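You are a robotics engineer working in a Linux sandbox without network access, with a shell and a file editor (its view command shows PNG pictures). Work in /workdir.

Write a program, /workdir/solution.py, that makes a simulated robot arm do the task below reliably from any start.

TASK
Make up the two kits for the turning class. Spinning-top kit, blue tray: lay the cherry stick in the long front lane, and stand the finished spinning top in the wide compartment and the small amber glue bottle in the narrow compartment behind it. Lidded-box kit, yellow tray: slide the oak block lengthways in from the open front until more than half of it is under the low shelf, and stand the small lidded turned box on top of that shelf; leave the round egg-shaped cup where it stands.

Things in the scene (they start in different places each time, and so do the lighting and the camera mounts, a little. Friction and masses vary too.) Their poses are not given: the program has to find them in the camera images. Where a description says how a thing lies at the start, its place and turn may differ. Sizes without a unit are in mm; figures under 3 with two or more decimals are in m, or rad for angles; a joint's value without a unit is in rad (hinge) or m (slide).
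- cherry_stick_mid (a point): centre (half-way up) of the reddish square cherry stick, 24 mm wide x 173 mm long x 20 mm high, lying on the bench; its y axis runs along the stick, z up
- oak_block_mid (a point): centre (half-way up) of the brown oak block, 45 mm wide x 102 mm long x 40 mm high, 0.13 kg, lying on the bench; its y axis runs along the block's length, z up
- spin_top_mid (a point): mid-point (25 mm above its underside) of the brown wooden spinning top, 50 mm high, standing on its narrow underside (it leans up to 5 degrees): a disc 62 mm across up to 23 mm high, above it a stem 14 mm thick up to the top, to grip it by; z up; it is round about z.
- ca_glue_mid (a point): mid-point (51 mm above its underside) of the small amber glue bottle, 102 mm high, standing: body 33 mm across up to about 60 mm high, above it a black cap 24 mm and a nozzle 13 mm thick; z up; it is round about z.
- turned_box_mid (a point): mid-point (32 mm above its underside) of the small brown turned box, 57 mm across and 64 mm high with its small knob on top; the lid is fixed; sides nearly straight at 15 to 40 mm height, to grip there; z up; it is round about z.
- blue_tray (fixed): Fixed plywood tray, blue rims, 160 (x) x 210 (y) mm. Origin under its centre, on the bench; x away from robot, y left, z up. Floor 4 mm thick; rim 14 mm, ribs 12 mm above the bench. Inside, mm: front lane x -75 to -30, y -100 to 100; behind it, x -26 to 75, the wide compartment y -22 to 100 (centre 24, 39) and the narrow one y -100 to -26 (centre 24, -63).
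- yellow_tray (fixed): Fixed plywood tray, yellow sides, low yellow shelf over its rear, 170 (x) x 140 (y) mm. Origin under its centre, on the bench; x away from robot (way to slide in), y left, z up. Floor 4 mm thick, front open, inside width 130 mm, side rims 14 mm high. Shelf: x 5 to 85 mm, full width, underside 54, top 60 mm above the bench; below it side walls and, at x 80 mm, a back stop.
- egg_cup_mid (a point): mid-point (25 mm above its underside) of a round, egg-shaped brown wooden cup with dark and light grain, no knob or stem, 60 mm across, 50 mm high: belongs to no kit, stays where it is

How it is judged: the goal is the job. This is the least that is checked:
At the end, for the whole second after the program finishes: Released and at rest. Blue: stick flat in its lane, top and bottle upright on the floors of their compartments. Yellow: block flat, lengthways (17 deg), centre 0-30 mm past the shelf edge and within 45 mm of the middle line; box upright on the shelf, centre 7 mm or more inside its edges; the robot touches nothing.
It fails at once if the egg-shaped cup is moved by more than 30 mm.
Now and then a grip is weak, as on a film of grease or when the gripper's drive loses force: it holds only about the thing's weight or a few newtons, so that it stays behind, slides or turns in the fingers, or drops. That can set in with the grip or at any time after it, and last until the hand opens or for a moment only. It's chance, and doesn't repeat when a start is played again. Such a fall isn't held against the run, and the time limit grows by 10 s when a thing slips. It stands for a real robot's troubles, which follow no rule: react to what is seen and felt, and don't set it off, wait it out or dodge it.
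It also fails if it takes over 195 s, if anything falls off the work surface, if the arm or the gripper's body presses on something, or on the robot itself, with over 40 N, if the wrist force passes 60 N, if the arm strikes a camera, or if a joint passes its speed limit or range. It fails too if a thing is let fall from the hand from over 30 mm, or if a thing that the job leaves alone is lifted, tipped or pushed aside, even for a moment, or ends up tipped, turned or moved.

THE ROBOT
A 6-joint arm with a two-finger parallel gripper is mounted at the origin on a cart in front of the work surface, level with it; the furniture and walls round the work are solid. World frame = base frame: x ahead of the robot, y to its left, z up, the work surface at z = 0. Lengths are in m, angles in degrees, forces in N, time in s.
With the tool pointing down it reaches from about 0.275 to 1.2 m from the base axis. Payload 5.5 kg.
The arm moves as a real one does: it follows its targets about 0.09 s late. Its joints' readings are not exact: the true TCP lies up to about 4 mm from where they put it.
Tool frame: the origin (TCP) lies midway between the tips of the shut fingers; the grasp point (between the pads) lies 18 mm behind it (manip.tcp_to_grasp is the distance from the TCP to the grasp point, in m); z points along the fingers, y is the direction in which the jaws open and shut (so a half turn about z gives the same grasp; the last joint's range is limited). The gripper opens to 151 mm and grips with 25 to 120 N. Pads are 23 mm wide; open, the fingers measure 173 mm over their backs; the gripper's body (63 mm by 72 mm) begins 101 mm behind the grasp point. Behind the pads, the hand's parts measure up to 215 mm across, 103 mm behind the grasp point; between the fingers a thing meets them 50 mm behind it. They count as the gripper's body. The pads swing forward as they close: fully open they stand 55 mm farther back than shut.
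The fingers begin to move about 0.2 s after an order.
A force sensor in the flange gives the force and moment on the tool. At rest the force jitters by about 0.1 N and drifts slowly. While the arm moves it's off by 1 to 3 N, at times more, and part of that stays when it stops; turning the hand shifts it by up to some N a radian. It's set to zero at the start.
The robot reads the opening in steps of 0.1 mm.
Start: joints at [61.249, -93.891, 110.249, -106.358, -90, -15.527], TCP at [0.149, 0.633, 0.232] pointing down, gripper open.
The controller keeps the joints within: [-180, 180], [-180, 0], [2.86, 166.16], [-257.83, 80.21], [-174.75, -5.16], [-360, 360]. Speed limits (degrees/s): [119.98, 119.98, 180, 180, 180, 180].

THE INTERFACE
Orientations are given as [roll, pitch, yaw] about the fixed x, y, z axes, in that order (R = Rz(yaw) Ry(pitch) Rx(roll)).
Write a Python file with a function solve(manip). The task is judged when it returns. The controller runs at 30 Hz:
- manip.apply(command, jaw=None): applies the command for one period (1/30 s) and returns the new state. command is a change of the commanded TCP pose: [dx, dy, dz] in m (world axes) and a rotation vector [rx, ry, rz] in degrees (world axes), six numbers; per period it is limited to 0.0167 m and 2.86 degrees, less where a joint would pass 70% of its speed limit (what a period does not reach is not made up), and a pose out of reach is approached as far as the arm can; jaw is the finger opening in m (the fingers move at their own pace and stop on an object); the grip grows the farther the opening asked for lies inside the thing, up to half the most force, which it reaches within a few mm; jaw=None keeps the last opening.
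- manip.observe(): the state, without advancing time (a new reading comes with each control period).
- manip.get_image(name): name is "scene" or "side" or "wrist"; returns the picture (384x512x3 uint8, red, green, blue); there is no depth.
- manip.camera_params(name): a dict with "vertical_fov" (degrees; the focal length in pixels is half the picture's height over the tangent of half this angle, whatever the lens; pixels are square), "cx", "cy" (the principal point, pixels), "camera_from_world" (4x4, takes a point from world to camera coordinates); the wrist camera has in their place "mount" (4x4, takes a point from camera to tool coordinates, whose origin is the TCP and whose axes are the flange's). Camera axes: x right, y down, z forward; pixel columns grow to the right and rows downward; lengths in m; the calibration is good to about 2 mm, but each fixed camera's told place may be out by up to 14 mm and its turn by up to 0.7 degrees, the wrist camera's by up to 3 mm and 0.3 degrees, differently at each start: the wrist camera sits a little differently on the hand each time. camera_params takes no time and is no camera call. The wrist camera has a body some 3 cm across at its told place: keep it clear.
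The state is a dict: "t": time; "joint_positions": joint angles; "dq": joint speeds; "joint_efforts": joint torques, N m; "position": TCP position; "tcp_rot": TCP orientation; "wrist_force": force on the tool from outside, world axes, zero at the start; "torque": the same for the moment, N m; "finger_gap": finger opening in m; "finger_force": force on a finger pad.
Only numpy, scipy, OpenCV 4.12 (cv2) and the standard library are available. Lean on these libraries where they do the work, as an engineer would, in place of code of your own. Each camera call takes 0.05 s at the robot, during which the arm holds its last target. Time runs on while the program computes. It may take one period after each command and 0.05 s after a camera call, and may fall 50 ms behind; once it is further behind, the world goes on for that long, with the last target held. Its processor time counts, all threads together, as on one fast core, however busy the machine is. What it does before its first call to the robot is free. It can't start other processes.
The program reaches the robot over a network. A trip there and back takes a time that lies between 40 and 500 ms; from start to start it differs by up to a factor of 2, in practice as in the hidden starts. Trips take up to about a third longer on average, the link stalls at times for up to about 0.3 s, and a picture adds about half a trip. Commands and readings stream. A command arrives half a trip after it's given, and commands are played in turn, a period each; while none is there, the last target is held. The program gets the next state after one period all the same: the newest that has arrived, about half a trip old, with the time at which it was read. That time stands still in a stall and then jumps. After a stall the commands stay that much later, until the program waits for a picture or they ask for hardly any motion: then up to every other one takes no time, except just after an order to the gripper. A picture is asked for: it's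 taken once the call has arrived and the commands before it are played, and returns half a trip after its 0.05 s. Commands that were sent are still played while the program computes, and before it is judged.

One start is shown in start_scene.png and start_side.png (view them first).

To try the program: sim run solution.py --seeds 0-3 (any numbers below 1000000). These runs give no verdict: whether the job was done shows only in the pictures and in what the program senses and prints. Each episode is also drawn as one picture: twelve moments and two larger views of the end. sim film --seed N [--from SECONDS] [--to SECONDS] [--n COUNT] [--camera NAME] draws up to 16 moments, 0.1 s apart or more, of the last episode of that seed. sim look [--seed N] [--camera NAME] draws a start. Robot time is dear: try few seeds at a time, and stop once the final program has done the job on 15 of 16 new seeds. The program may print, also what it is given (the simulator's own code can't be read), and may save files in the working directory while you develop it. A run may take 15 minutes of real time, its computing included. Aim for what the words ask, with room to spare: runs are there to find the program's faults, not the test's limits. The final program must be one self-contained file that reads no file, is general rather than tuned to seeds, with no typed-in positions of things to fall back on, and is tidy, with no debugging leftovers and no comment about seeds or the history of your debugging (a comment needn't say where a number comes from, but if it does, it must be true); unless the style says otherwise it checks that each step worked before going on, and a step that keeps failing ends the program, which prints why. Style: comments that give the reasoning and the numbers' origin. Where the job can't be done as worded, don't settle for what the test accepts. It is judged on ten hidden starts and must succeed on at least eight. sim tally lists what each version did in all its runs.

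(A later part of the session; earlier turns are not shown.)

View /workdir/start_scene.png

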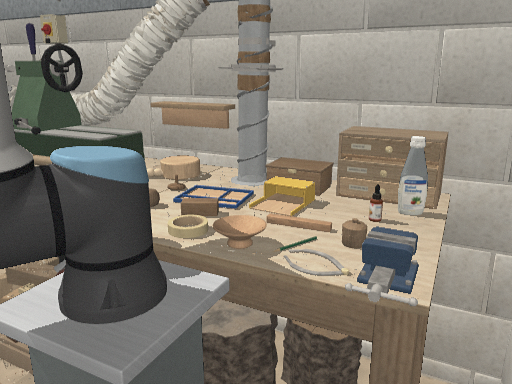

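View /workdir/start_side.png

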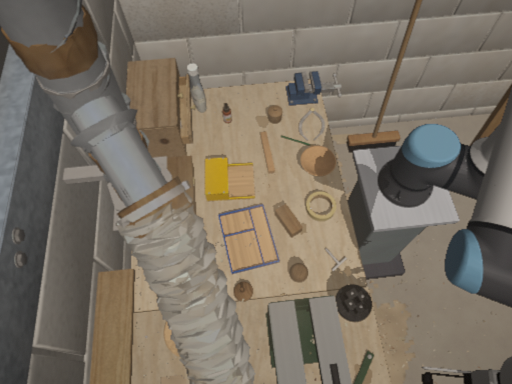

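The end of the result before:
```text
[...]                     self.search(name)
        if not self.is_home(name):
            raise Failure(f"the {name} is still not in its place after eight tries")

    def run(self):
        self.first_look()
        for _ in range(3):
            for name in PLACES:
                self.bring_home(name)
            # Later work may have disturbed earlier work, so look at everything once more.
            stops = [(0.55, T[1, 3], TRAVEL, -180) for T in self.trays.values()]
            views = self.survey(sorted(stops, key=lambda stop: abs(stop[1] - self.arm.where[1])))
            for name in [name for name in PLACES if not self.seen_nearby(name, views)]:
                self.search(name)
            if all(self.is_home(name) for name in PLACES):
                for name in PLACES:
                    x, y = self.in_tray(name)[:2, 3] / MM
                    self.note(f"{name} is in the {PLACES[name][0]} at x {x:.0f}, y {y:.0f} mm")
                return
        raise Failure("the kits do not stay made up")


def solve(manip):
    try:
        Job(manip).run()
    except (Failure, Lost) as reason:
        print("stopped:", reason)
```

```bash
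cd /workdir; cp solution.py dev/solution_dbg.py; PYTHONPATH=dev python3 - <<'E'
from ed import Ed
import re
e=Ed()
e.rep('''        self.note(f"DBG in hand {first_error:.2f} {error:.2f} "
                  f"gap {self.arm.gap() / MM:.1f} F {self.arm.state['finger_force']:.1f}")
''','')
e.s=re.sub(r'^ *self.note\(f"DBG.*\n','',e.s,flags=re.M)
e.rep("felt = arm.touch_down(goal","arm.touch_down(goal")
e.rep('''        best = max(plans, key=lambda plan: plan[0])
        return best[1:]''','''        return max(plans, key=lambda plan: plan[0])[1:]''')
e.rep('''        best = max(plans, key=lambda plan: plan[0])
        return best[1]''','''        return max(plans, key=lambda plan: plan[0])[1]''')
e.rep("* 3e-5, where, room))","* 3e-5, where))")
e.rep("return 10 < x < 32 and","# The back stop allows x = 29 mm at most; a lost end face makes it look 10 mm farther in.\n            return 10 < x < 39 and")
e.rep('''            return 25 < x < 65 and''','''            # At least 20 mm inside the shelf's edges.
            return 25 < x < 65 and''')
e.rep('''                    held = nudged(gripped, slip)
                    if before is None:
                        self.note(f"the {name} has moved in the fingers")
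                        continue
                if slip is not None:
                    self.disturbed.add(name)
''','''                    held = nudged(gripped, slip)
                    self.disturbed.add(name)
                    if before is None:
                        self.note(f"the {name} seems to have moved in the fingers; aiming anew")
                        continue
''')
e.rep("# px; right shapes gave 0.4 to 1.4 in recorded views","# px of mean misfit: the right shape scores about 0.2 to 1.1, empty bench 3 or more")
e.rep("80 mm links give the stated 55 mm at 151 mm open","80 mm links give about the stated 55 mm when fully open")
e.rep("triangulated from the fixed cameras. It is 65 mm in radius.","triangulated from the fixed cameras and carried on to the duct. Radius 65 mm.")
e.rep('''    """Room round a set of points. Heights are known better than places, so they count threefold."""''','''    """Room round a set of points.

    Heights are known better than places, so height over an obstacle counts threefold,
    and over the bench, whose level has been felt, sixfold.
    """''')
e.rep("as one likeness map (0 to 1) per colour","as one likeness map (0 to about 1) per colour")
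e.rep('''        Measured: the pads press with 10 N per mm that the order lies inside the thing,
        and give way by 0.065 mm per N. Meanwhile they swing forward and would press the
        thing into the bench, so the hand's target follows the arm as that lifts it.''','''        Measured on the stick: the pads press with 10 N per mm that the order lies inside it,
        and give way by 0.065 mm per N. Meanwhile they swing forward and would press the
        thing into the bench, so the hand's target follows the arm as that lifts it.''')
e.rep("                self.step_z(max(self.where[2], self.measured()[2] - 0.05 * MM))\n","                self.step_z(max(self.where[2], self.measured()[2] - 0.05 * MM))\n                # Wait until the fingers, which start 0.2 s late, have stood still for 0.12 s.\n")
e.rep('''    def slipped_out(self):
''','''    def slipped_out(self):
        """Without a thing between them the fingers reach their order and feel nothing."""
''')
e.rep('''    def step(self, where=None):
''','''    def step(self, where=None):
        """One control period, with `where` as the new target."""
''')
e.rep('''    def bring_home(self, name):
''','''    def bring_home(self, name):
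        """Work on a thing until it is seen in its place."""
''')
e.rep('''        middle = (start + goal) / 2
''','''        # Going round by the strip in front of the trays often beats lifting over something tall.
        middle = (start + goal) / 2
''')
e.rep("plans.append((6 * height + length, height, route))","plans.append((6 * height + length, height, route))      # a low fall matters more than a short way")
e.rep('''            for name in PLACES:
                self.bring_home(name)
''','''            # Stick and block go first, which clears the strip in front of the trays.
            for name in PLACES:
                self.bring_home(name)
''')
e.rep('''    def in_tray(self''','''    # -- judging

    def in_tray(self''')
e.rep("        self.things[name] = T\n        return True\n","        self.things[name] = T\n        self.note(f\"the {name} is found {'lying' if is_lying(name, T) else 'again'} at {T[:3, 3].round(3)}\")\n        return True\n")
e.rep('''        if name in ("top", "box") and fit("cup"''','''        # Never take the cup for one of its look-alikes.
        if name in ("top", "box") and fit("cup"''')
e.rep('''        fits = [(T, error - 0.1)] if''','''        # Resting as it did before is likeliest, and gets a head start.
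        fits = [(T, error - 0.1)] if''')
e.save()
E
grep -n DBG solution.py; awk 'length>120{print FILENAME":"FNR": "length}' solution.py; wc -l solution.py; sed -n '1,/^def axis/p' solution.py | head -c 29000
```

```text
1214 solution.py
"""Make up the two kits for the turning class.

The wrist camera surveys the bench; the known shapes are fitted to colour edges
in its pictures. Each thing is then picked, watched in the hand, lowered until it
is felt to touch, and looked at again. A thing that is lost or misplaced is
searched for and picked up anew. Units are m, degrees, N and s unless marked.
"""
import numpy as np
import cv2
from scipy.optimize import linear_sum_assignment
from scipy.spatial.transform import Rotation

MM = 0.001
UP = np.array([0.0, 0.0, 1.0])


class Failure(Exception):
    """A step that cannot be completed; its text is printed as the reason."""


# ---------------------------------------------------------------- geometry

def pose(position=(0, 0, 0), yaw=0.0, pitch=0.0, roll=0.0):
    T = np.eye(4)
    T[:3, :3] = Rotation.from_euler("xyz", [roll, pitch, yaw], degrees=True).as_matrix()
    T[:3, 3] = position
    return T


def transform(T, points):
    return np.asarray(points) @ T[:3, :3].T + T[:3, 3]


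def heading(vector):
    return np.degrees(np.arctan2(vector[1], vector[0]))


def wrap(angle, period=360.0):
    return (angle + period / 2) % period - period / 2


def nudged(T, twist):
    """T shifted by twist[:3] and turned about its own origin by twist[3:]."""
    out = T.copy()
    out[:3, :3] = Rotation.from_rotvec(twist[3:]).as_matrix() @ T[:3, :3]
    out[:3, 3] += twist[:3]
    return out


def cuboid(x0, x1, y0, y1, z0, z1):
    return MM * np.array([(x, y, z) for x in (x0, x1) for y in (y0, y1) for z in (z0, z1)], float)


def turned(*profile):
    """Points on a solid of revolution, from (radius, height) pairs in mm."""
    a = np.linspace(0, 2 * np.pi, 28, endpoint=False)
    return MM * np.vstack([np.c_[r * np.cos(a), r * np.sin(a), np.full_like(a, z)] for r, z in profile])


# Every shape is a union of convex parts. Trays have their origin as in the task,
# loose things at their mid-point. Sizes are the task's, with bevels and curves
# adjusted to the outlines in camera pictures.
SHELF = cuboid(5, 85, -70, 70, 54, 60)
SHAPES = {
    "blue tray": [cuboid(-80, -75, -105, 105, 4, 14), cuboid(75, 80, -105, 105, 4, 14),
                  cuboid(-80, 80, -105, -100, 4, 14), cuboid(-80, 80, 100, 105, 4, 14),
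                  cuboid(-30, -26, -100, 100, 4, 12), cuboid(-26, 75, -26, -22, 4, 12)],
    "yellow tray": [SHELF, cuboid(80, 85, -70, 70, 4, 54),
                    cuboid(5, 85, -70, -65, 4, 54), cuboid(5, 85, 65, 70, 4, 54),
                    cuboid(-85, 5, -70, -65, 4, 14), cuboid(-85, 5, 65, 70, 4, 14)],
    "stick": [np.vstack([cuboid(-11.8, 11.8, -86, 86, -7.5, 8), cuboid(-9.5, 9.5, -84, 84, -10, 10)])],
    "block": [np.vstack([cuboid(-22, 22, -50.2, 50.2, -18.6, 18.6), cuboid(-20.6, 20.6, -48.8, 48.8, -20, 20)])],
    "top": [turned((8, -25), (26, -20.5), (30, -18.5), (30, -14.5), (25, -11.5), (7, -2)), turned((6, -2), (6, 24))],
    "box": [turned((26, -32), (28, -17), (28.5, 10), (27, 14), (10, 22)), turned((5, 22), (7, 27), (4, 32))],
    "bottle": [turned((14.7, -51), (15.7, -48), (15.7, 8), (11.7, 13)), turned((11.6, 13), (11.1, 23)),
               turned((6.3, 23), (6.3, 43), (2, 50))],
    "cup": [turned((14, -25), (24, -16), (29, -6), (30, 2), (28, 11), (22, 20), (14, 25))],
}
LONG = ("stick", "block")
# The dark sides of these two can vanish behind a rim or under a smudge on the lens.
SHAPES.update({name + " face": [SHAPES[name][0][SHAPES[name][0][:, 2] > 0]] for name in LONG})
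COLOUR = {**dict.fromkeys(SHAPES, "wood"), "blue tray": "blue", "yellow tray": "yellow", "bottle": "bottle"}


def lowest(name, T):
    return min(transform(T, part)[:, 2].min() for part in SHAPES[name])


def resting(name, xy, yaw=0.0, floor=0.0, pitch=0.0, roll=0.0):
    """Pose of a thing that rests on a level surface at height floor."""
    T = pose((xy[0], xy[1], 0), yaw, pitch, roll)
    T[2, 3] = floor - lowest(name, T)
    return T


# ---------------------------------------------------------------- vision

class Camera:
    def __init__(self, params):
        self.focal = 192 / np.tan(np.radians(params["vertical_fov"]) / 2)
        self.centre = np.array([params["cx"], params["cy"]])
        self.told_mount = np.array(params["mount"], float)
        self.mount = self.told_mount.copy()
        self.bench = (0.11, 0.23, 5.0)      # log R/G, log G/B, log R; renewed by every view of the bench


def pad_setback(gap):
    """How far the pad tips stand behind the TCP: 80 mm links give about the stated 55 mm when fully open."""
    return 0.080 - np.sqrt(0.080 ** 2 - min(gap / 2, 0.076) ** 2)


def hand_parts(gap):
    """Convex parts, in the tool frame, that enclose the fingers, their links and the palm."""
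    g, z = gap / 2 / MM, -pad_setback(gap) / MM
    knuckle = cuboid(-11, 11, g + 2, g + 33, z - 55, z - 42)
    side = [cuboid(-11.5, 11.5, g, g + 11, z - 34, z),
            np.vstack([cuboid(-11, 11, g, g + 13, z - 14, z - 12), knuckle]),
            np.vstack([knuckle, cuboid(-15, 15, g + 12, g + 35, z - 66, z - 50), cuboid(-13, 13, 8, 35, -160, -126)])]
    return side + [part * (1, -1, 1) for part in side] + [cuboid(-15, 15, -36, 36, -165, -131)]


class View:
    """A wrist picture, as one likeness map (0 to about 1) per colour, and the tool pose it was taken from.

    Ratios of colour channels do not change in shadow, and taking them relative
    to the bench, which fills most of the picture, removes the light's tint.
    """

    def __init__(self, camera, image, tool, gap):
        self.camera, self.tool = camera, tool
        hand = np.zeros(image.shape[:2], np.uint8)
        for part in hand_parts(gap):
            cv2.fillConvexPoly(hand, cv2.convexHull(self.project(transform(tool, part))[0].astype(np.int32)), 1)
        self.free = 1 - cv2.dilate(hand, np.ones((15, 15)))     # 7 px to spare for the mount's play
        smooth = cv2.GaussianBlur(image.astype(np.float32), (0, 0), 0.7)
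        r, g, b = cv2.split(np.log(smooth + 2))
        rg, gb = r - g, g - b
        bench = (gb > 0.12) & (gb < 0.33) & (rg > 0) & (rg < 0.2) & (self.free > 0)
        if bench.sum() > 8000:
            # Overexposure only lowers the bench's redness, hence a high percentile.
            camera.bench = (np.percentile(rg[bench][::7], 70), np.median(gb[bench][::7]),
                            np.percentile(r[bench][::7], 70))
        red, warm, dark = rg - camera.bench[0], gb - camera.bench[1], camera.bench[2] - r

        def ramp(x, zero, one):
            return np.clip((x - zero) / (one - zero), 0, 1).astype(np.float32)

        # Measured against the bench: the wooden things are 0.1 to 0.2 redder, amber over 0.3,
        # plywood up to 0.11; shadows are up to 1.0 darker, the bottle's cap more.
        blue = ramp(red + warm, -0.3, -0.9) * ramp(dark, 2.4, 2.0)
        yellow = ramp(warm, 0.3, 1.0) * ramp(red, 0.4, 0.3)
        amber = ramp(red, 0.22, 0.36) * ramp(dark, 2.4, 2.0)
        # On reddish plywood the things stand out mainly by being darker. Plywood and things are
        # both warmer than the bench, so the bench's shadows can be left out of that.
        wood = (ramp(red, 0.0, 0.2) + 0.32 * ramp(dark, 0.0, 1.6) * ramp(warm, 0.05, 0.12)) * ramp(warm, 0.7, 0.4)
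        # Blue rims get about the shade of the plywood beside them, so that they make no strong edge.
        wood = np.maximum(wood, 0.2 * cv2.dilate(blue, None))
        # The bottle is amber glass, grey label or black cap, and not tray paint.
        bottle = np.maximum.reduce([ramp(red, 0.12, 0.3), ramp(red + warm, -0.06, -0.22), ramp(dark, 0.85, 1.5)])
        bottle *= 1 - cv2.dilate(np.maximum(ramp(red + warm, -0.55, -0.75) * ramp(dark, 2.0, 1.6), yellow), None)
        self.maps = {"blue": blue, "yellow": yellow, "wood": wood,
                     "bottle": cv2.morphologyEx(bottle, cv2.MORPH_CLOSE, None),
                     "amber": cv2.dilate(cv2.medianBlur(amber, 3), np.ones((15, 15)))}

    def blank(self, name, T):
        """Leave out the part of the picture that shows a known thing."""
        for part in SHAPES[name]:
            hull = cv2.convexHull(np.rint(self.project(transform(T, part))[0]).astype(np.int32))
            cv2.fillConvexPoly(self.free, hull, 0)
            cv2.polylines(self.free, [hull], True, 0, 3)

    def eye(self):
        return self.tool @ self.camera.mount

    def project(self, points):
        eye = self.eye()
        local = (points - eye[:3, 3]) @ eye[:3, :3]
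        local[..., 2] = np.maximum(local[..., 2], 0.02)
        return self.camera.focal * local[..., :2] / local[..., 2:] + self.camera.centre, local

    def sees(self, uv):
        u, v = np.rint(uv[..., 0]).astype(int), np.rint(uv[..., 1]).astype(int)
        inside = (u > 3) & (u < 508) & (v > 3) & (v < 380)
        return inside & (self.free[np.clip(v, 0, 383), np.clip(u, 0, 511)] > 0)

    def outline(self, parts, hidden_by=()):
        """World points, some 4 px apart, on the visible silhouette of convex parts; outward normals in px."""
        hulls = []
        for part in [*parts, *hidden_by]:
            uv = self.project(part)[0]
            order = cv2.convexHull(uv.astype(np.float32), returnPoints=False)[:, 0]
            order = np.append(order, order[0])
            edge = np.diff(uv[order], axis=0)
            length = np.hypot(*edge.T) + 1e-9
            normal = edge[:, ::-1] * (1, -1) / length[:, None]
            hulls.append((part[order], np.append(0, np.cumsum(length)), normal, (uv[order[:-1]] * normal).sum(1)))
        points, normals = [], []
        for i, (corners, arc, normal, _) in enumerate(hulls[:len(parts)]):
            count = int(np.clip(arc[-1] / 4, 8, 120))
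            at = (np.arange(count) + 0.5) * arc[-1] / count
            along = np.stack([np.interp(at, arc, c) for c in corners.T], axis=1)
            uv = self.project(along)[0]
            keep = self.sees(uv)
            for j, (_, _, other, offset) in enumerate(hulls):
                if j != i:
                    keep &= (uv @ other.T - offset).max(axis=1) > 0.5
            points.append(along[keep])
            normals.append(normal[np.searchsorted(arc, at[keep]) - 1])
        return np.vstack(points), np.vstack(normals)

    def edges(self, name, T, reach, hidden_by=()):
        """Compare a shape's silhouette with the picture.

        From each silhouette point, search along its normal for the steepest fall of
        the shape's colour; unlike a threshold this still works under a smudge on the
        lens. Returns the points, how far in px each lies outside that edge (NaN
        where there is none) and the derivative of that by the point's position.
        """
        points, normals = self.outline([transform(T, part) for part in SHAPES[name]], hidden_by)
        if not len(points):
            return points, np.zeros(0), points
        uv, local = self.project(points)
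        steps = np.arange(-reach - 3, reach + 4)
        rays = (uv[:, None] + steps[:, None] * normals[:, None]).astype(np.float32)
        profile = cv2.remap(self.maps[COLOUR[name]], rays, None, cv2.INTER_LINEAR, borderMode=cv2.BORDER_REPLICATE)
        fall = 0.5 * (profile[:, :-4] + profile[:, 1:-3] - profile[:, 3:-1] - profile[:, 4:])
        fall *= self.sees(rays[:, 2:-2])
        best = 1 + np.argmax(fall[:, 1:-1] * (1 - 0.5 * (steps[3:-3] / reach) ** 2), axis=1)
        before, peak, after = (fall[np.arange(len(best)), best + k] for k in (-1, 0, 1))
        fraction = np.clip(0.5 * (after - before) / np.maximum(2 * peak - before - after, 1e-3), -0.5, 0.5)
        outside = np.where(peak > 0.1, -(steps[best + 2] + fraction), np.nan)
        slope = np.c_[normals, -(normals * local[:, :2]).sum(axis=1) / local[:, 2]]
        return points, outside, (slope * self.camera.focal / local[:, 2:]) @ self.eye()[:3, :3].T


SLIDE = np.eye(6)[[0, 1, 5]]        # freedoms of a thing on a level surface: x, y, yaw
ANY = np.eye(6)
GOOD_FIT = 2.0                      # px of mean misfit: the right shape scores about 0.2 to 1.1, empty bench 3 or more
# Tighter after the survey, where it must also tell a level thing from a leaning or fallen one.
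CLOSE_FIT = {"stick": 1.6, "block": 1.4, "top": 1.4, "box": 1.4, "cup": 1.4, "bottle": 1.7}


def robust_weights(d, scale):
    """Cauchy weights, and the misfits with those of points without an edge made harmless."""
    return np.nan_to_num(1 / (1 + (d / scale) ** 2)), np.nan_to_num(d)


def fit(name, T, views, freedoms=SLIDE, hidden_by=(), reaches=(14, 10, 6, 4, 4)):
    """Move a shape until its silhouette lies on its colour's edges in all views.

    Gauss-Newton, with a search that narrows from step to step. Returns the pose
    and the mean misfit in px, each point counting for at most 4 px.
    """
    views = [v for v in views if v.sees(v.project(transform(T, np.vstack(SHAPES[name])))[0]).mean() > 0.1]
    # Damping in units of 1 cm and 0.2 rad keeps unseen freedoms (a round thing's yaw) still.
    damping = 3 * freedoms @ np.diag([0.01 ** -2] * 3 + [0.2 ** -2] * 3) @ freedoms.T
    for reach in reaches:
        terms = [v.edges(name, T, reach, hidden_by) for v in views]
        if sum(len(t[0]) for t in terms) < 12:
            return T, np.inf
        points, misfit, slope = (np.concatenate(x) for x in zip(*terms))
        J = np.c_[slope, np.cross(points - T[:3, 3], slope)] @ freedoms.T
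        w, d = robust_weights(misfit, reach ** 2 / 16)
        T = nudged(T, -np.linalg.solve(J.T * w @ J + damping, J.T * w @ d) @ freedoms)
    return T, np.fmin(abs(misfit), 4).mean()


def calibrate(camera, trays, views):
    """Refine the camera's mount together with the trays' poses.

    A mount error turns with the hand while the trays stay, so views from two
    hand yaws tell them apart. The prior is the stated play of the mount.
    """
    prior = np.r_[np.zeros(3 * len(trays)), [1 / 0.002 ** 2] * 3, [1 / np.radians(0.2) ** 2] * 3]
    x = np.zeros(len(prior))
    for _ in range(3):
        H, g = np.diag(prior), prior * x
        for k, (name, T) in enumerate(trays.items()):
            for view in views:
                points, misfit, slope = view.edges(name, T, 4)
                w, d = robust_weights(misfit, 1)
                J = np.zeros((len(d), len(x)))
                J[:, 3 * k:3 * k + 3] = np.c_[slope, np.cross(points - T[:3, 3], slope)] @ SLIDE.T
                J[:, -6:-3] = -slope @ view.tool[:3, :3]
                J[:, -3:] = -np.cross(points - view.eye()[:3, 3], slope) @ view.tool[:3, :3]
                w *= 0.1      # neighbouring edge points are far from independent
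                H, g = H + J.T * w @ J, g + J.T * w @ d
        step = -np.linalg.solve(H, g)
        x += step
        for k, name in enumerate(trays):
            trays[name] = nudged(trays[name], step[3 * k:3 * k + 3] @ SLIDE)
        camera.mount = nudged(camera.told_mount, x[-6:])


CELL = 0.003
GRID = np.stack(np.meshgrid(np.arange(0.22, 0.76, CELL), np.arange(-0.52, 0.46, CELL), indexing="ij"), -1)


def plan_view(views, colour, height):
    """The views' mean likeness to a colour on a level plane over the bench, on GRID."""
    points = np.dstack([GRID, np.full(GRID.shape[:2], height)])
    votes, seen = np.zeros((2, *GRID.shape[:2]), np.float32)
    for view in views:
        uv = view.project(points)[0].astype(np.float32)
        free = cv2.remap(view.free, uv, None, cv2.INTER_NEAREST)
        seen += free
        votes += free * cv2.remap(view.maps[colour], uv, None, cv2.INTER_LINEAR)
    return votes / np.maximum(seen, 1)


def blobs(views, colour, height, min_area, levels=(0.5,)):
    """Patches of a colour, as lists of xy points. Several levels, as the contrast varies."""
    likeness, patches = plan_view(views, colour, height), []
    for level in levels:
        count, labels, stats, _ = cv2.connectedComponentsWithStats((likeness > level).astype(np.uint8))
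        patches += [GRID[labels == i] for i in range(1, count) if stats[i, cv2.CC_STAT_AREA] * CELL ** 2 >= min_area]
    return patches


def rectangle(points):
    """Centre, (short, long) sides and heading of the long side of the least enclosing rectangle."""
    centre, (a, b), angle = cv2.minAreaRect(points.astype(np.float32))
    return np.array(centre), (min(a, b), max(a, b)), angle if a > b else angle + 90


def best_fit(name, starts, views, **options):
    return min((fit(name, T, views, **options) for T in starts), key=lambda r: r[1], default=(None, np.inf))


def find_trays(views):
    """Match each tray's plan (the blue rims, the yellow shelf) over the bench, then fit it."""
    trays, half = {}, 48
    for name, parts, height in (("blue tray", SHAPES["blue tray"], 0.010), ("yellow tray", [SHELF], 0.058)):
        likeness = np.pad(plan_view(views, COLOUR[name], height), half)
        matches = []
        for yaw in range(-39, 40, 3):       # the trays face the robot, more or less
            template = np.zeros((2 * half + 1, 2 * half + 1), np.float32)
            for part in parts:
                cells = np.rint(transform(pose(yaw=yaw), part)[:, 1::-1] / CELL + half).astype(np.int32)
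                cv2.fillConvexPoly(template, cv2.convexHull(cells), 1)
            _, score, _, (column, row) = cv2.minMaxLoc(cv2.matchTemplate(likeness, template, cv2.TM_CCOEFF))
            matches.append((score / np.sqrt(template.sum()), pose((*GRID[row, column], 0), yaw)))
        matches.sort(key=lambda match: -match[0])
        trays[name], error = best_fit(name, [T for _, T in matches[:2]], views)
        if error > 2.5:     # loose, as the camera is not calibrated yet
            raise Failure(f"the {name} was not found")
    return trays


def find_things(views):
    """The loose things as they stand at the start, by name."""
    starts, rounds = {"stick": [], "block": []}, []
    for patch in blobs(views, "wood", 0.02, 0.001, levels=(0.75, 0.65, 0.52, 0.42, 0.33)):
        centre, (short, long), angle = rectangle(patch)
        if short < 0.04 and 0.14 < long < 0.2:
            starts["stick"].append(resting("stick", centre, angle - 90))
        elif short < 0.07 and 0.085 < long < 0.13:
            starts["block"].append(resting("block", centre, angle - 90))
        elif 0.04 < short and long < 0.085 and all(np.hypot(*(centre - c)) > 0.03 for c in rounds):
            rounds.append(centre)
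    patches = blobs(views, "amber", 0.055, 0.0004) + blobs(views, "bottle", 0.04, 0.0005, levels=(0.6,))
    starts["bottle"] = [resting("bottle", patch.mean(axis=0)) for patch in patches if rectangle(patch)[1][1] < 0.07]
    found = {name: best_fit(name, starts[name], views) for name in starts}
    # Top, box and cup are alike from above; they differ in outline and height as seen from aside.
    names = ("top", "box", "cup")
    fits = [[fit(name, resting(name, centre), views) for centre in rounds] for name in names]
    errors = np.array([[min(error, 4) for _, error in row] for row in fits]).reshape(3, -1)
    for i, j in zip(*linear_sum_assignment(errors)):
        found[names[i]] = fits[i][j]
    return {name: T for name, (T, error) in found.items() if error < GOOD_FIT}


# ---------------------------------------------------------------- clearance

def obstacle(T, x0, x1, y0, y1, height, rounding=0.0):
    """An upright prism: a rectangle in the frame T, widened all round by `rounding`."""
    centre = transform(T, [(x0 + x1) / 2, (y0 + y1) / 2, 0])
    yaw = np.radians(heading(T[:3, 0]))
    return [*centre[:2], np.cos(yaw), np.sin(yaw), (x1 - x0) / 2, (y1 - y0) / 2, rounding, height]


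def post(x, y, radius, height):
    return obstacle(np.eye(4), x, x, y, y, height, radius)


# The workshop's furnishings, which are the same at every start; measured in camera
# pictures. They serve only to keep the hand away from them.
FURNITURE = [
    obstacle(np.eye(4), 0.365, 0.545, 0.393, 1.0, 0.205),       # lathe bed
    obstacle(np.eye(4), 0.20, 0.357, -0.51, -0.39, 0.085),      # vice
    obstacle(np.eye(4), 0.755, 0.95, -0.47, -0.195, 0.21),      # drawers
    obstacle(np.eye(4), 0.745, 0.90, -0.15, 0.045, 0.09),       # chest
    obstacle(pose((0.355, -0.227, 0), -27), -0.065, 0.065, 0, 0, 0.008, 0.005),     # pencil
    post(0.82, 0.135, 0.058, 1.0),          # duct
    post(0.715, -0.433, 0.04, 0.225),       # tall bottle
    post(0.78, 0.42, 0.07, 0.065),          # bowl blank
    post(0.275, 0.41, 0.058, 0.065),        # chuck
    post(0.31, 0.055, 0.056, 0.026),        # tape
    post(0.297, -0.10, 0.062, 0.052),       # bowl
]


# The dust hose hangs over the left rear of the bench, at the height of the arm's wrist: points
# on its centre line, triangulated from the fixed cameras and carried on to the duct. Radius 65 mm.
HOSE = np.vstack([np.linspace(a, b, 8) for a, b in (((0.637, 0.657, 0.267), (0.693, 0.408, 0.538)),
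                                                    ((0.693, 0.408, 0.538), (0.747, 0.282, 0.650)),
                                                    ((0.747, 0.282, 0.650), (0.820, 0.135, 0.800)))])


def footprint(name, T):
    """Obstacles that enclose a tray or a loose thing."""
    if name.endswith("tray"):
        return [obstacle(T, p[:, 0].min(), p[:, 0].max(), p[:, 1].min(), p[:, 1].max(), p[:, 2].max())
                for p in SHAPES[name]]
    points = transform(T, np.vstack(SHAPES[name]))
    centre, (short, long), angle = rectangle(points[:, :2])
    rounding = 0 if name in LONG or T[2, 2] < 0.9 else short / 2
    a, b = long / 2 - rounding, short / 2 - rounding
    return [obstacle(pose((*centre, 0), angle), -a, a, -b, b, points[:, 2].max(), rounding)]


def gaps(points, obstacles):
    """For every point and obstacle: the level distance, and the height above its top."""
    x, y, cos, sin, a, b, rounding, height = obstacles.T
    dx, dy = points[:, :1] - x, points[:, 1:2] - y
    u, v = abs(dx * cos + dy * sin) - a, abs(dy * cos - dx * sin) - b
    level = np.hypot(np.maximum(u, 0), np.maximum(v, 0)) + np.minimum(np.maximum(u, v), 0) - rounding
    return level, points[:, 2:] - height


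def clearance(points, obstacles):
    """Room round a set of points.

    Heights are known better than places, so height over an obstacle counts threefold,
    and over the bench, whose level has been felt, sixfold.
    """
    level, above = gaps(points, obstacles)
    return min(np.maximum(level, 3 * above).min(), 6 * points[:, 2].min())


def ring(x, z, radius):
    return turned((radius, z))[::2] + (x * MM, 0, 0)


# The gripper's body, the camera and the arm's wrist, in the tool frame.
HAND_BODY = np.vstack([cuboid(-36, 36, -36, 36, -160, -119), cuboid(-36, 36, -36, 36, -230, -195),
                       ring(91, -223, 25), ring(91, -200, 15), ring(0, -260, 48), ring(0, -340, 60),
                       ring(0, -440, 60)])


def hand_points(gap):
    g, z = gap / 2 / MM, -pad_setback(gap) / MM
    tip = np.vstack([cuboid(-x, x, g + y, g + 11 - y, z, z) for x in (4, 11.5) for y in (0, 3.7)])
    return np.unique(np.vstack([*hand_parts(gap), tip, tip * (1, -1, 1), HAND_BODY]), axis=0)


# ---------------------------------------------------------------- arm

def tool_pose(where):
    """Tool pose from (x, y, z, yaw, tilt). Tilt turns about the jaw axis; 0 points straight down."""
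    return pose(where[:3], where[3], where[4], 180)


class Lost(Exception):
    """The thing is not where it was believed to be."""


class WeakGrip(Exception):
    """The grip failed while the thing was still in its old place."""


class Blocked(Lost):
    """A move met resistance."""


FIRM = 20       # N on a pad; a sound grip reads more


class Arm:
    PERIOD = 1 / 30
    OPEN = 0.151

    def __init__(self, manip):
        self.manip = manip
        self.camera = Camera(manip.camera_params("wrist"))
        self.state = manip.observe()
        self.jaw = self.OPEN
        self.z_error = 0.0      # read minus true TCP height; found by touch
        self.where = self.measured()
        self.holding = False

    def read_pose(self):
        roll, pitch, yaw = self.state["tcp_rot"]
        return pose(self.state["position"] - self.z_error * UP, yaw, pitch, roll)

    def measured(self, near_yaw=0.0):
        T = self.read_pose()
        yaw = near_yaw + wrap(heading(T[:3, 1]) + 90 - near_yaw)
        tilt = -np.degrees(np.arcsin(T[2, 0]))
        return np.array([*T[:3, 3], yaw, tilt])

    def force(self):
        return np.array(self.state["wrist_force"])

    def gap(self):
        return self.state["finger_gap"]

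    def step(self, where=None):
        """One control period, with `where` as the new target."""
        where = self.where if where is None else where
        turn = Rotation.from_matrix(tool_pose(where)[:3, :3] @ tool_pose(self.where)[:3, :3].T)
        self.state = self.manip.apply([*(where[:3] - self.where[:3]), *turn.as_rotvec(degrees=True)], self.jaw)
        self.where = np.array(where, float)

    def step_z(self, z):
        self.step(np.array([*self.where[:2], z, *self.where[3:]]))

    def wait(self, done, timeout):
        end = self.state["t"] + timeout
        while not done():
            if self.state["t"] > end:
                return False
            self.step()
        return True

    def settle(self):
        def arrived():
            error = self.measured(self.where[3]) - self.where
            return np.linalg.norm(error[:3]) < 0.3 * MM and abs(error[3:]).max() < 0.1

        if not self.wait(arrived, 2.0):
            # The controller does not make up motion that it clipped: go on from where the arm is.
            # Errors under 1.5 mm are left alone, as they may be the arm's give under contact.
            actual = self.measured(self.where[3])
            if np.linalg.norm((actual - self.where)[:3]) > 1.5 * MM or abs(actual - self.where)[3:].max() > 0.3:
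                self.where = actual

    def slipped_out(self):
        """Without a thing between them the fingers reach their order and feel nothing."""
        return self.holding and self.state["finger_force"] < 1 and self.gap() < self.jaw + 0.4 * MM

    def move(self, goal, speed=0.35, max_force=25.0):
        """Straight move with smooth ends. Peak rates (80 degrees/s in yaw) stay under the controller's caps."""
        start, change = self.where, np.array(goal, float) - self.where
        distance, turn = np.linalg.norm(change[:3]), np.hypot(*change[3:])
        if distance < 0.05 * MM and turn < 0.02:
            return
        swing = abs(change[3] - (heading(goal) - heading(start)))       # what the last joint has to do
        cruise = max(distance / speed, turn / 80, abs(change[4]) / 50, swing / 110)
        ramp = min(0.35, 0.12 + 2 * distance + turn / 100)
        count = int(np.ceil((max(cruise, ramp) + ramp) / self.PERIOD))
        t = (np.arange(count) + 0.5) * self.PERIOD
        rate = np.sin(np.pi / 2 * np.minimum(np.minimum(t, t[::-1]) / ramp, 1)) ** 2
        rest = self.force()
        for share in np.cumsum(rate) / rate.sum():
            self.step(start + share * change)
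            if self.slipped_out():
                self.settle()
                raise Lost("it left the fingers")
            if np.linalg.norm(self.force() - rest) > max_force:
                # Go back to where the arm was a little before it met the resistance.
                back = self.measured(self.where[3]) - change * min(share, 3 * MM / max(distance, MM))
                for point in np.linspace(self.where, back, 5)[1:]:
                    self.step(point)
                self.settle()
                raise Blocked("the hand met resistance")

    def move_z(self, z, **options):
        self.move([*self.where[:2], z, *self.where[3:]], **options)

    def touch_down(self, lowest_z, force=4.0):
        """Sink until something is felt; False if nothing is, down to lowest_z.

        Against the bench the arm measured 55 N/mm, and readings come late. So the
        target never leads the last reading by over 0.7 mm, which bounds the force
        to about 40 N whatever the link does.
        """
        self.settle()
        rest, end = self.force()[2], self.state["t"] + 30
        while self.force()[2] - rest < force:
            z = self.measured()[2]
            if z < lowest_z or self.state["t"] > end:
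                return False
            self.step_z(np.clip(z - 0.7 * MM, self.where[2] - 0.2 * MM, self.where[2]))
        self.step_z(self.measured()[2])
        return True

    def correct_height(self, true_z):
        """Take the TCP to be at true_z. The camera's calibration had absorbed that error; take it out."""
        error = self.where[2] - true_z
        self.z_error += error
        self.where[2] = true_z
        self.camera.mount[2, 3] -= error

    def set_jaw(self, opening, rate=None):
        """Order an opening, gently if a rate in m per period is given."""
        while rate and abs(opening - self.jaw) > rate:
            self.jaw += np.copysign(rate, opening - self.jaw)
            self.step()
        self.jaw = opening

    def wait_jaw(self):
        if not self.wait(lambda: abs(self.gap() - self.jaw)
```

```bash
cd /workdir; PYTHONPATH=dev python3 - <<'E'
from ed import Ed
e=Ed()
e.rep("        rest = self.force()\n","        rest = self.force()\n        max_force += 0.06 * turn        # turning the hand shifts the sensor's zero by some N a radian\n")
e.rep("pitch=0.0, roll=0.0):\n    \"\"\"Pose of","pitch=0.0):\n    \"\"\"Pose of")
e.rep("yaw, pitch, roll)\n    T[2, 3]","yaw, pitch)\n    T[2, 3]")
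e.rep("def wrap(angle, period=360.0):\n    return (angle + period / 2) % period - period / 2","def wrap(angle):\n    return (angle + 180) % 360 - 180")
e.save()
E
sim run solution.py --seeds 100-107 | tee f1.txt
```

```text
seed 100: ran (105.3 s, 0.52 s of it while the program computed)
  peaks (forces smoothed over 0.04 s; joint_speed as a share of its limit): {'wrist_N': 19.0, 'joint_speed': 0.58}
  printed:
    stopped: the kits do not stay made up
seed 101: ran (88.97 s, 0.78 s of it while the program computed)
  peaks (forces smoothed over 0.04 s; joint_speed as a share of its limit): {'wrist_N': 20.26, 'joint_speed': 0.63}
  printed:
      87.6 s  stick is in the blue tray at x -53, y -1 mm
      87.6 s  block is in the yellow tray at x 20, y -2 mm
      87.6 s  top is in the blue tray at x 23, y 39 mm
      87.6 s  bottle is in the blue tray at x 24, y -64 mm
      87.6 s  box is in the yellow tray at x 44, y -1 mm
seed 102: ran (126.12 s, 1.11 s of it while the program computed)
  peaks (forces smoothed over 0.04 s; joint_speed as a share of its limit): {'wrist_N': 22.09, 'joint_speed': 0.59}
  printed:
      39.2 s  the block seems to have moved in the fingers; aiming anew
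      62.5 s  the top seems to have moved in the fingers; aiming anew
      86.4 s  the bottle seems to have moved in the fingers; aiming anew
     124.8 s  stick is in the blue tray at x -52, y -3 mm
     124.8 s  block is in the yellow tray at x 19, y -3 mm
     124.8 s  top is in the blue tray at x 25, y 36 mm
     124.8 s  bottle is in the blue tray at x 29, y -62 mm
     124.8 s  box is in the yellow tray at x 44, y -2 mm
seed 103: ran (96.25 s, 0.57 s of it while the program computed)
  peaks (forces smoothed over 0.04 s; joint_speed as a share of its limit): {'wrist_N': 19.8, 'joint_speed': 0.51}
  printed:
      78.2 s  box: no firm grip (gap 55.6 mm, 4 N)
      94.9 s  stick is in the blue tray at x -53, y -0 mm
      94.9 s  block is in the yellow tray at x 19, y -2 mm
      94.9 s  top is in the blue tray at x 22, y 39 mm
      94.9 s  bottle is in the blue tray at x 24, y -65 mm
      94.9 s  box is in the yellow tray at x 44, y -2 mm
seed 104: ran (105.98 s, 0.88 s of it while the program computed)
  peaks (forces smoothed over 0.04 s; joint_speed as a share of its limit): {'wrist_N': 21.58, 'joint_speed': 0.49}
  printed:
     104.6 s  stick is in the blue tray at x -52, y -3 mm
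     104.6 s  block is in the yellow tray at x 19, y -3 mm
     104.6 s  top is in the blue tray at x 24, y 38 mm
     104.6 s  bottle is in the blue tray at x 25, y -64 mm
     104.6 s  box is in the yellow tray at x 44, y -2 mm
seed 105: ran (94.9 s, 0.64 s of it while the program computed)
  peaks (forces smoothed over 0.04 s; joint_speed as a share of its limit): {'wrist_N': 21.98, 'joint_speed': 0.6}
  printed:
      93.5 s  stick is in the blue tray at x -53, y -0 mm
      93.5 s  block is in the yellow tray at x 19, y -2 mm
      93.5 s  top is in the blue tray at x 24, y 37 mm
      93.5 s  bottle is in the blue tray at x 24, y -64 mm
      93.5 s  box is in the yellow tray at x 44, y -2 mm
seed 106: ran (95.25 s, 0.8 s of it while the program computed)
  peaks (forces smoothed over 0.04 s; joint_speed as a share of its limit): {'wrist_N': 19.47, 'joint_speed': 0.47}
  printed:
      93.9 s  stick is in the blue tray at x -53, y -2 mm
      93.9 s  block is in the yellow tray at x 20, y -2 mm
      93.9 s  top is in the blue tray at x 23, y 38 mm
      93.9 s  bottle is in the blue tray at x 25, y -65 mm
      93.9 s  box is in the yellow tray at x 45, y -1 mm
seed 107: ran (88.81 s, 0.7 s of it while the program computed)
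  peaks (forces smoothed over 0.04 s; joint_speed as a share of its limit): {'wrist_N': 18.8, 'joint_speed': 0.55}
  printed:
      87.5 s  stick is in the blue tray at x -53, y 0 mm
      87.5 s  block is in the yellow tray at x 19, y -2 mm
      87.5 s  top is in the blue tray at x 24, y 37 mm
      87.5 s  bottle is in the blue tray at x 24, y -64 mm
      87.5 s  box is in the yellow tray at x 43, y -2 mm
seed 100 drawn, picture: /workdir/pics/film_41_100.png
seed 101 drawn, picture: /workdir/pics/film_41_101.png
seed 102 drawn, picture: /workdir/pics/film_41_102.png
seed 103 drawn, picture: /workdir/pics/film_41_103.png
seed 104 drawn, picture: /workdir/pics/film_41_104.png
seed 105 drawn, picture: /workdir/pics/film_41_105.png
seed 106 drawn, picture: /workdir/pics/film_41_106.png
seed 107 drawn, picture: /workdir/pics/film_41_107.png
8 run
```

View /workdir/pics/film_41_100.png

```bash
cd /workdir; sed -e "s#/workdir/solution.py#/workdir/dev/solution_dbg.py#" -e "/^G\['Job'\].note/d" dev/rec.py > dev/recd.py; sim run dev/recd.py --seeds 100,102 | grep -vE "DBG (grasp|place|carry)"
```

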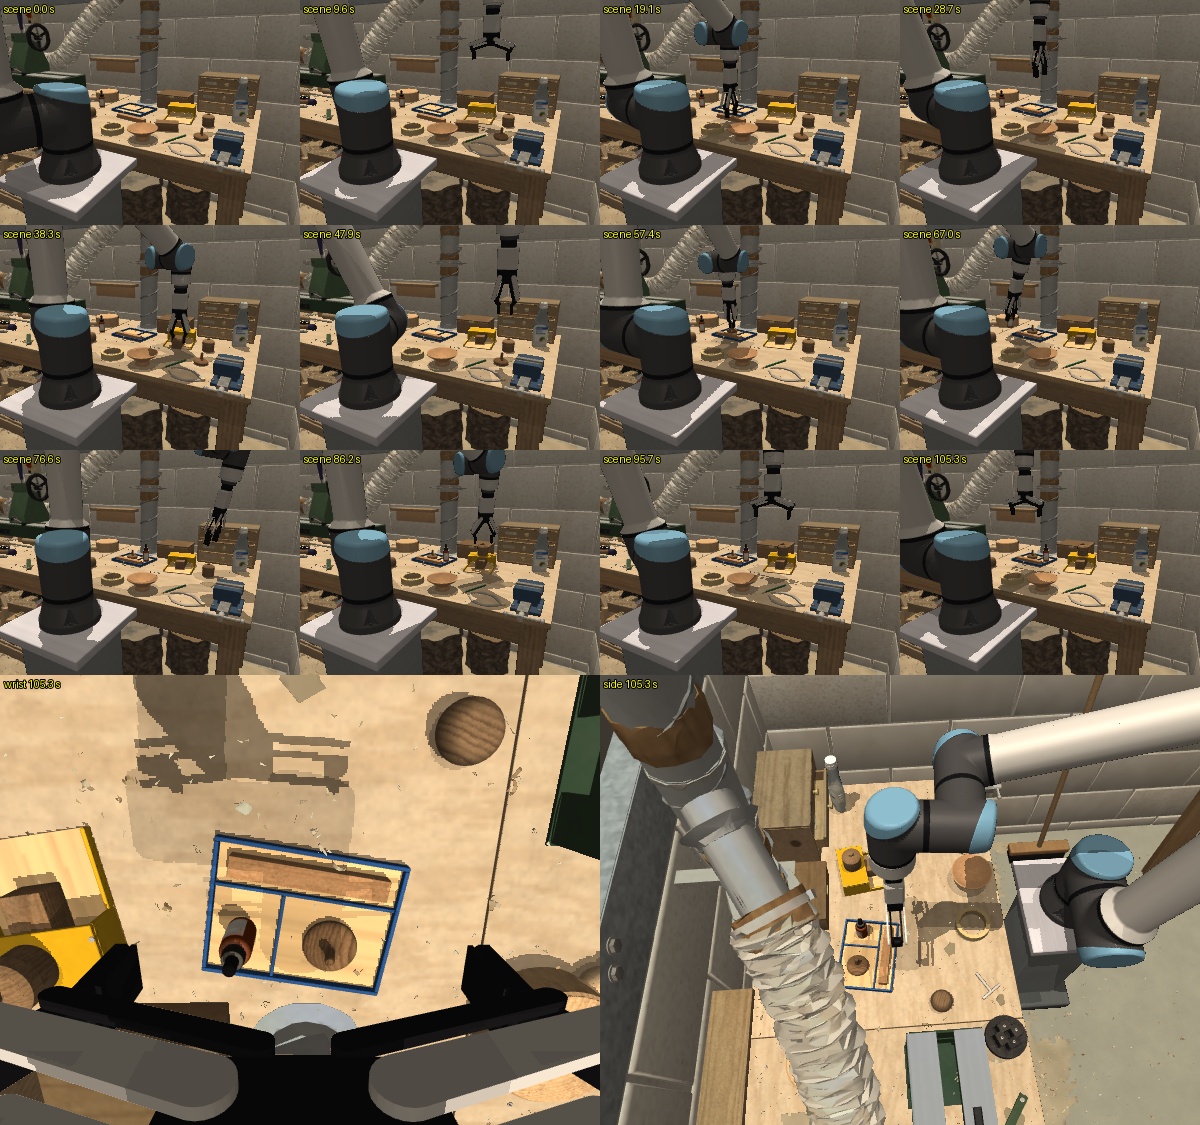

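```text
seed 100: ran (105.24 s, 0.58 s of it while the program computed)
  peaks (forces smoothed over 0.04 s; joint_speed as a share of its limit): {'wrist_N': 19.17, 'joint_speed': 0.58}
  printed:
    /workdir/data/r33138.log
      15.0 s  DBG recheck stick err 0.19 shift 0.2
      15.0 s  DBG recheck stick face err 0.20 shift 0.2
      17.9 s  DBG z_error 2.2
      21.3 s  DBG in hand 0.10 0.10 gap 22.1 F 27.1
      23.0 s  DBG in hand 0.10 0.18 gap 22.1 F 27.1
      26.2 s  DBG touch True dz 0.8
      28.1 s  DBG recheck stick err 0.34 shift 0.2
      28.1 s  DBG recheck stick face err 0.35 shift 0.2
      29.5 s  DBG recheck block err 0.19 shift 0.9
      29.5 s  DBG recheck block face err 0.53 shift 1.8
      33.2 s  DBG in hand 0.15 0.14 gap 43.8 F 36.8
      35.5 s  DBG in hand 0.15 0.19 gap 43.8 F 36.8
      38.6 s  DBG touch True dz 1.0
      40.5 s  DBG recheck block err 0.52 shift 1.1
      40.5 s  DBG recheck block face err 0.94 shift 3.7
      46.7 s  DBG recheck block err 0.48 shift 0.3
      46.7 s  DBG recheck block face err 0.49 shift 9.9
      47.9 s  DBG recheck top err 0.26 shift 1.0
      51.4 s  DBG in hand 0.11 0.12 gap 9.5 F 22.5
      55.3 s  DBG in hand 0.11 0.21 gap 9.5 F 22.5
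      58.5 s  DBG touch True dz 1.2
      60.4 s  DBG recheck top err 0.59 shift 1.0
      61.9 s  DBG recheck bottle err 0.70 shift 2.2
      65.7 s  DBG in hand 0.48 0.47 gap 30.6 F 28.3
      68.8 s  DBG in hand 0.48 0.47 gap 30.6 F 28.3
      72.3 s  DBG touch True dz 0.1
      74.0 s  DBG recheck bottle err 0.68 shift 0.7
      75.7 s  DBG recheck box err 0.60 shift 2.5
      79.6 s  DBG in hand 0.09 0.33 gap 55.2 F 27.9
      81.8 s  DBG in hand 0.09 0.32 gap 55.2 F 27.9
      85.2 s  DBG touch True dz 0.5
      86.8 s  DBG recheck box err 0.65 shift 0.4
      89.3 s  DBG recheck stick err 0.55 shift 1.0
      89.3 s  DBG recheck stick face err 1.20 shift 1.0
      89.3 s  DBG recheck block err 1.41 shift 11.0
      89.3 s  DBG recheck block face err 1.83 shift 8.7
      89.3 s  DBG recheck top err 0.90 shift 1.9
      89.3 s  DBG recheck bottle err 0.50 shift 2.4
      89.3 s  DBG recheck box err 0.86 shift 2.2
      94.2 s  DBG recheck block err 0.52 shift 0.4
      94.2 s  DBG recheck block face err 0.51 shift 9.9
      96.6 s  DBG recheck stick err 0.55 shift 0.1
      96.6 s  DBG recheck stick face err 1.18 shift 1.3
      96.6 s  DBG recheck block err 1.36 shift 11.1
      96.6 s  DBG recheck block face err 1.71 shift 8.7
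      96.6 s  DBG recheck top err 0.96 shift 0.2
      96.6 s  DBG recheck bottle err 0.44 shift 0.1
      96.6 s  DBG recheck box err 0.89 shift 0.3
     101.5 s  DBG recheck block err 0.51 shift 0.4
     101.5 s  DBG recheck block face err 0.54 shift 10.1
     103.9 s  DBG recheck stick err 0.57 shift 0.1
     103.9 s  DBG recheck stick face err 1.22 shift 1.2
     103.9 s  DBG recheck block err 1.37 shift 10.6
     103.9 s  DBG recheck block face err 1.64 shift 10.1
     103.9 s  DBG recheck top err 0.92 shift 0.1
     103.9 s  DBG recheck bottle err 0.51 shift 0.2
     103.9 s  DBG recheck box err 0.90 shift 0.3
    stopped: the kits do not stay made up
seed 102: ran (102.79 s, 0.67 s of it while the program computed)
  peaks (forces smoothed over 0.04 s; joint_speed as a share of its limit): {'wrist_N': 19.53, 'joint_speed': 0.59}
  printed:
    /workdir/data/r85123.log
      15.8 s  DBG recheck stick err 0.16 shift 0.5
      15.8 s  DBG recheck stick face err 0.17 shift 0.5
      18.8 s  DBG z_error 2.3
      22.4 s  DBG in hand 0.08 0.08 gap 22.1 F 27.1
      25.9 s  DBG in hand 0.08 0.37 gap 22.1 F 27.1
      29.6 s  DBG touch True dz 1.0
      31.5 s  DBG recheck stick err 0.20 shift 1.9
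      31.5 s  DBG recheck stick face err 0.21 shift 2.0
      32.8 s  DBG recheck block err 0.20 shift 0.4
      32.8 s  DBG recheck block face err 0.59 shift 2.9
      36.5 s  DBG in hand 0.11 0.11 gap 43.8 F 36.7
      39.2 s  DBG in hand 0.11 0.29 gap 43.8 F 36.7
      42.5 s  DBG touch True dz 1.2
      44.4 s  DBG recheck block err 1.05 shift 0.8
      44.4 s  DBG recheck block face err 1.32 shift 3.3
      50.6 s  DBG recheck block err 1.13 shift 0.5
      50.6 s  DBG recheck block face err 1.36 shift 9.9
      51.7 s  DBG recheck top err 0.34 shift 0.9
      55.4 s  DBG in hand 0.15 0.15 gap 9.5 F 22.3
      59.5 s  DBG in hand 0.15 0.21 gap 9.5 F 22.3
      63.0 s  DBG touch True dz 1.1
      64.9 s  DBG recheck top err 0.51 shift 0.3
      66.8 s  DBG recheck bottle err 0.53 shift 0.7
      70.5 s  DBG in hand 0.34 0.35 gap 30.6 F 27.3
      74.2 s  DBG in hand 0.34 1.50 gap 30.6 F 27.3
      74.2 s  DBG slip 0.41 [3.  0.1 4.7] rot -5.6
      74.2 s  the bottle has moved in the fingers
      74.8 s  DBG in hand 0.34 1.50 gap 30.6 F 27.3
      74.8 s  DBG slip 0.92 [-2.4  0.1  6.2] rot 1.2
      82.5 s  DBG touch True dz -4.5
      84.5 s  DBG recheck bottle err 0.64 shift 3.5
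      85.9 s  DBG recheck box err 0.48 shift 0.3
      89.6 s  DBG in hand 0.12 0.10 gap 55.2 F 26.6
      93.4 s  DBG in hand 0.12 0.40 gap 55.2 F 26.6
      96.7 s  DBG touch True dz 0.9
      98.5 s  DBG recheck box err 0.78 shift 0.9
     101.5 s  DBG recheck stick err 0.97 shift 1.3
     101.5 s  DBG recheck stick face err 2.34 shift 1.5
     101.5 s  DBG recheck block err 0.85 shift 1.3
     101.5 s  DBG recheck block face err 0.99 shift 11.6
     101.5 s  DBG recheck top err 0.43 shift 1.1
     101.5 s  DBG recheck bottle err 0.76 shift 1.2
     101.5 s  DBG recheck box err 0.68 shift 1.2
     101.5 s  stick is in the blue tray at x -52, y -3 mm
     101.5 s  block is in the yellow tray at x 19, y -3 mm
     101.5 s  top is in the blue tray at x 25, y 38 mm
     101.5 s  bottle is in the blue tray at x 27, y -64 mm
     101.5 s  box is in the yellow tray at x 44, y -2 mm
seed 100 drawn, picture: /workdir/pics/film_43_100.png
seed 102 drawn, picture: /workdir/pics/film_43_102.png
2 run
```

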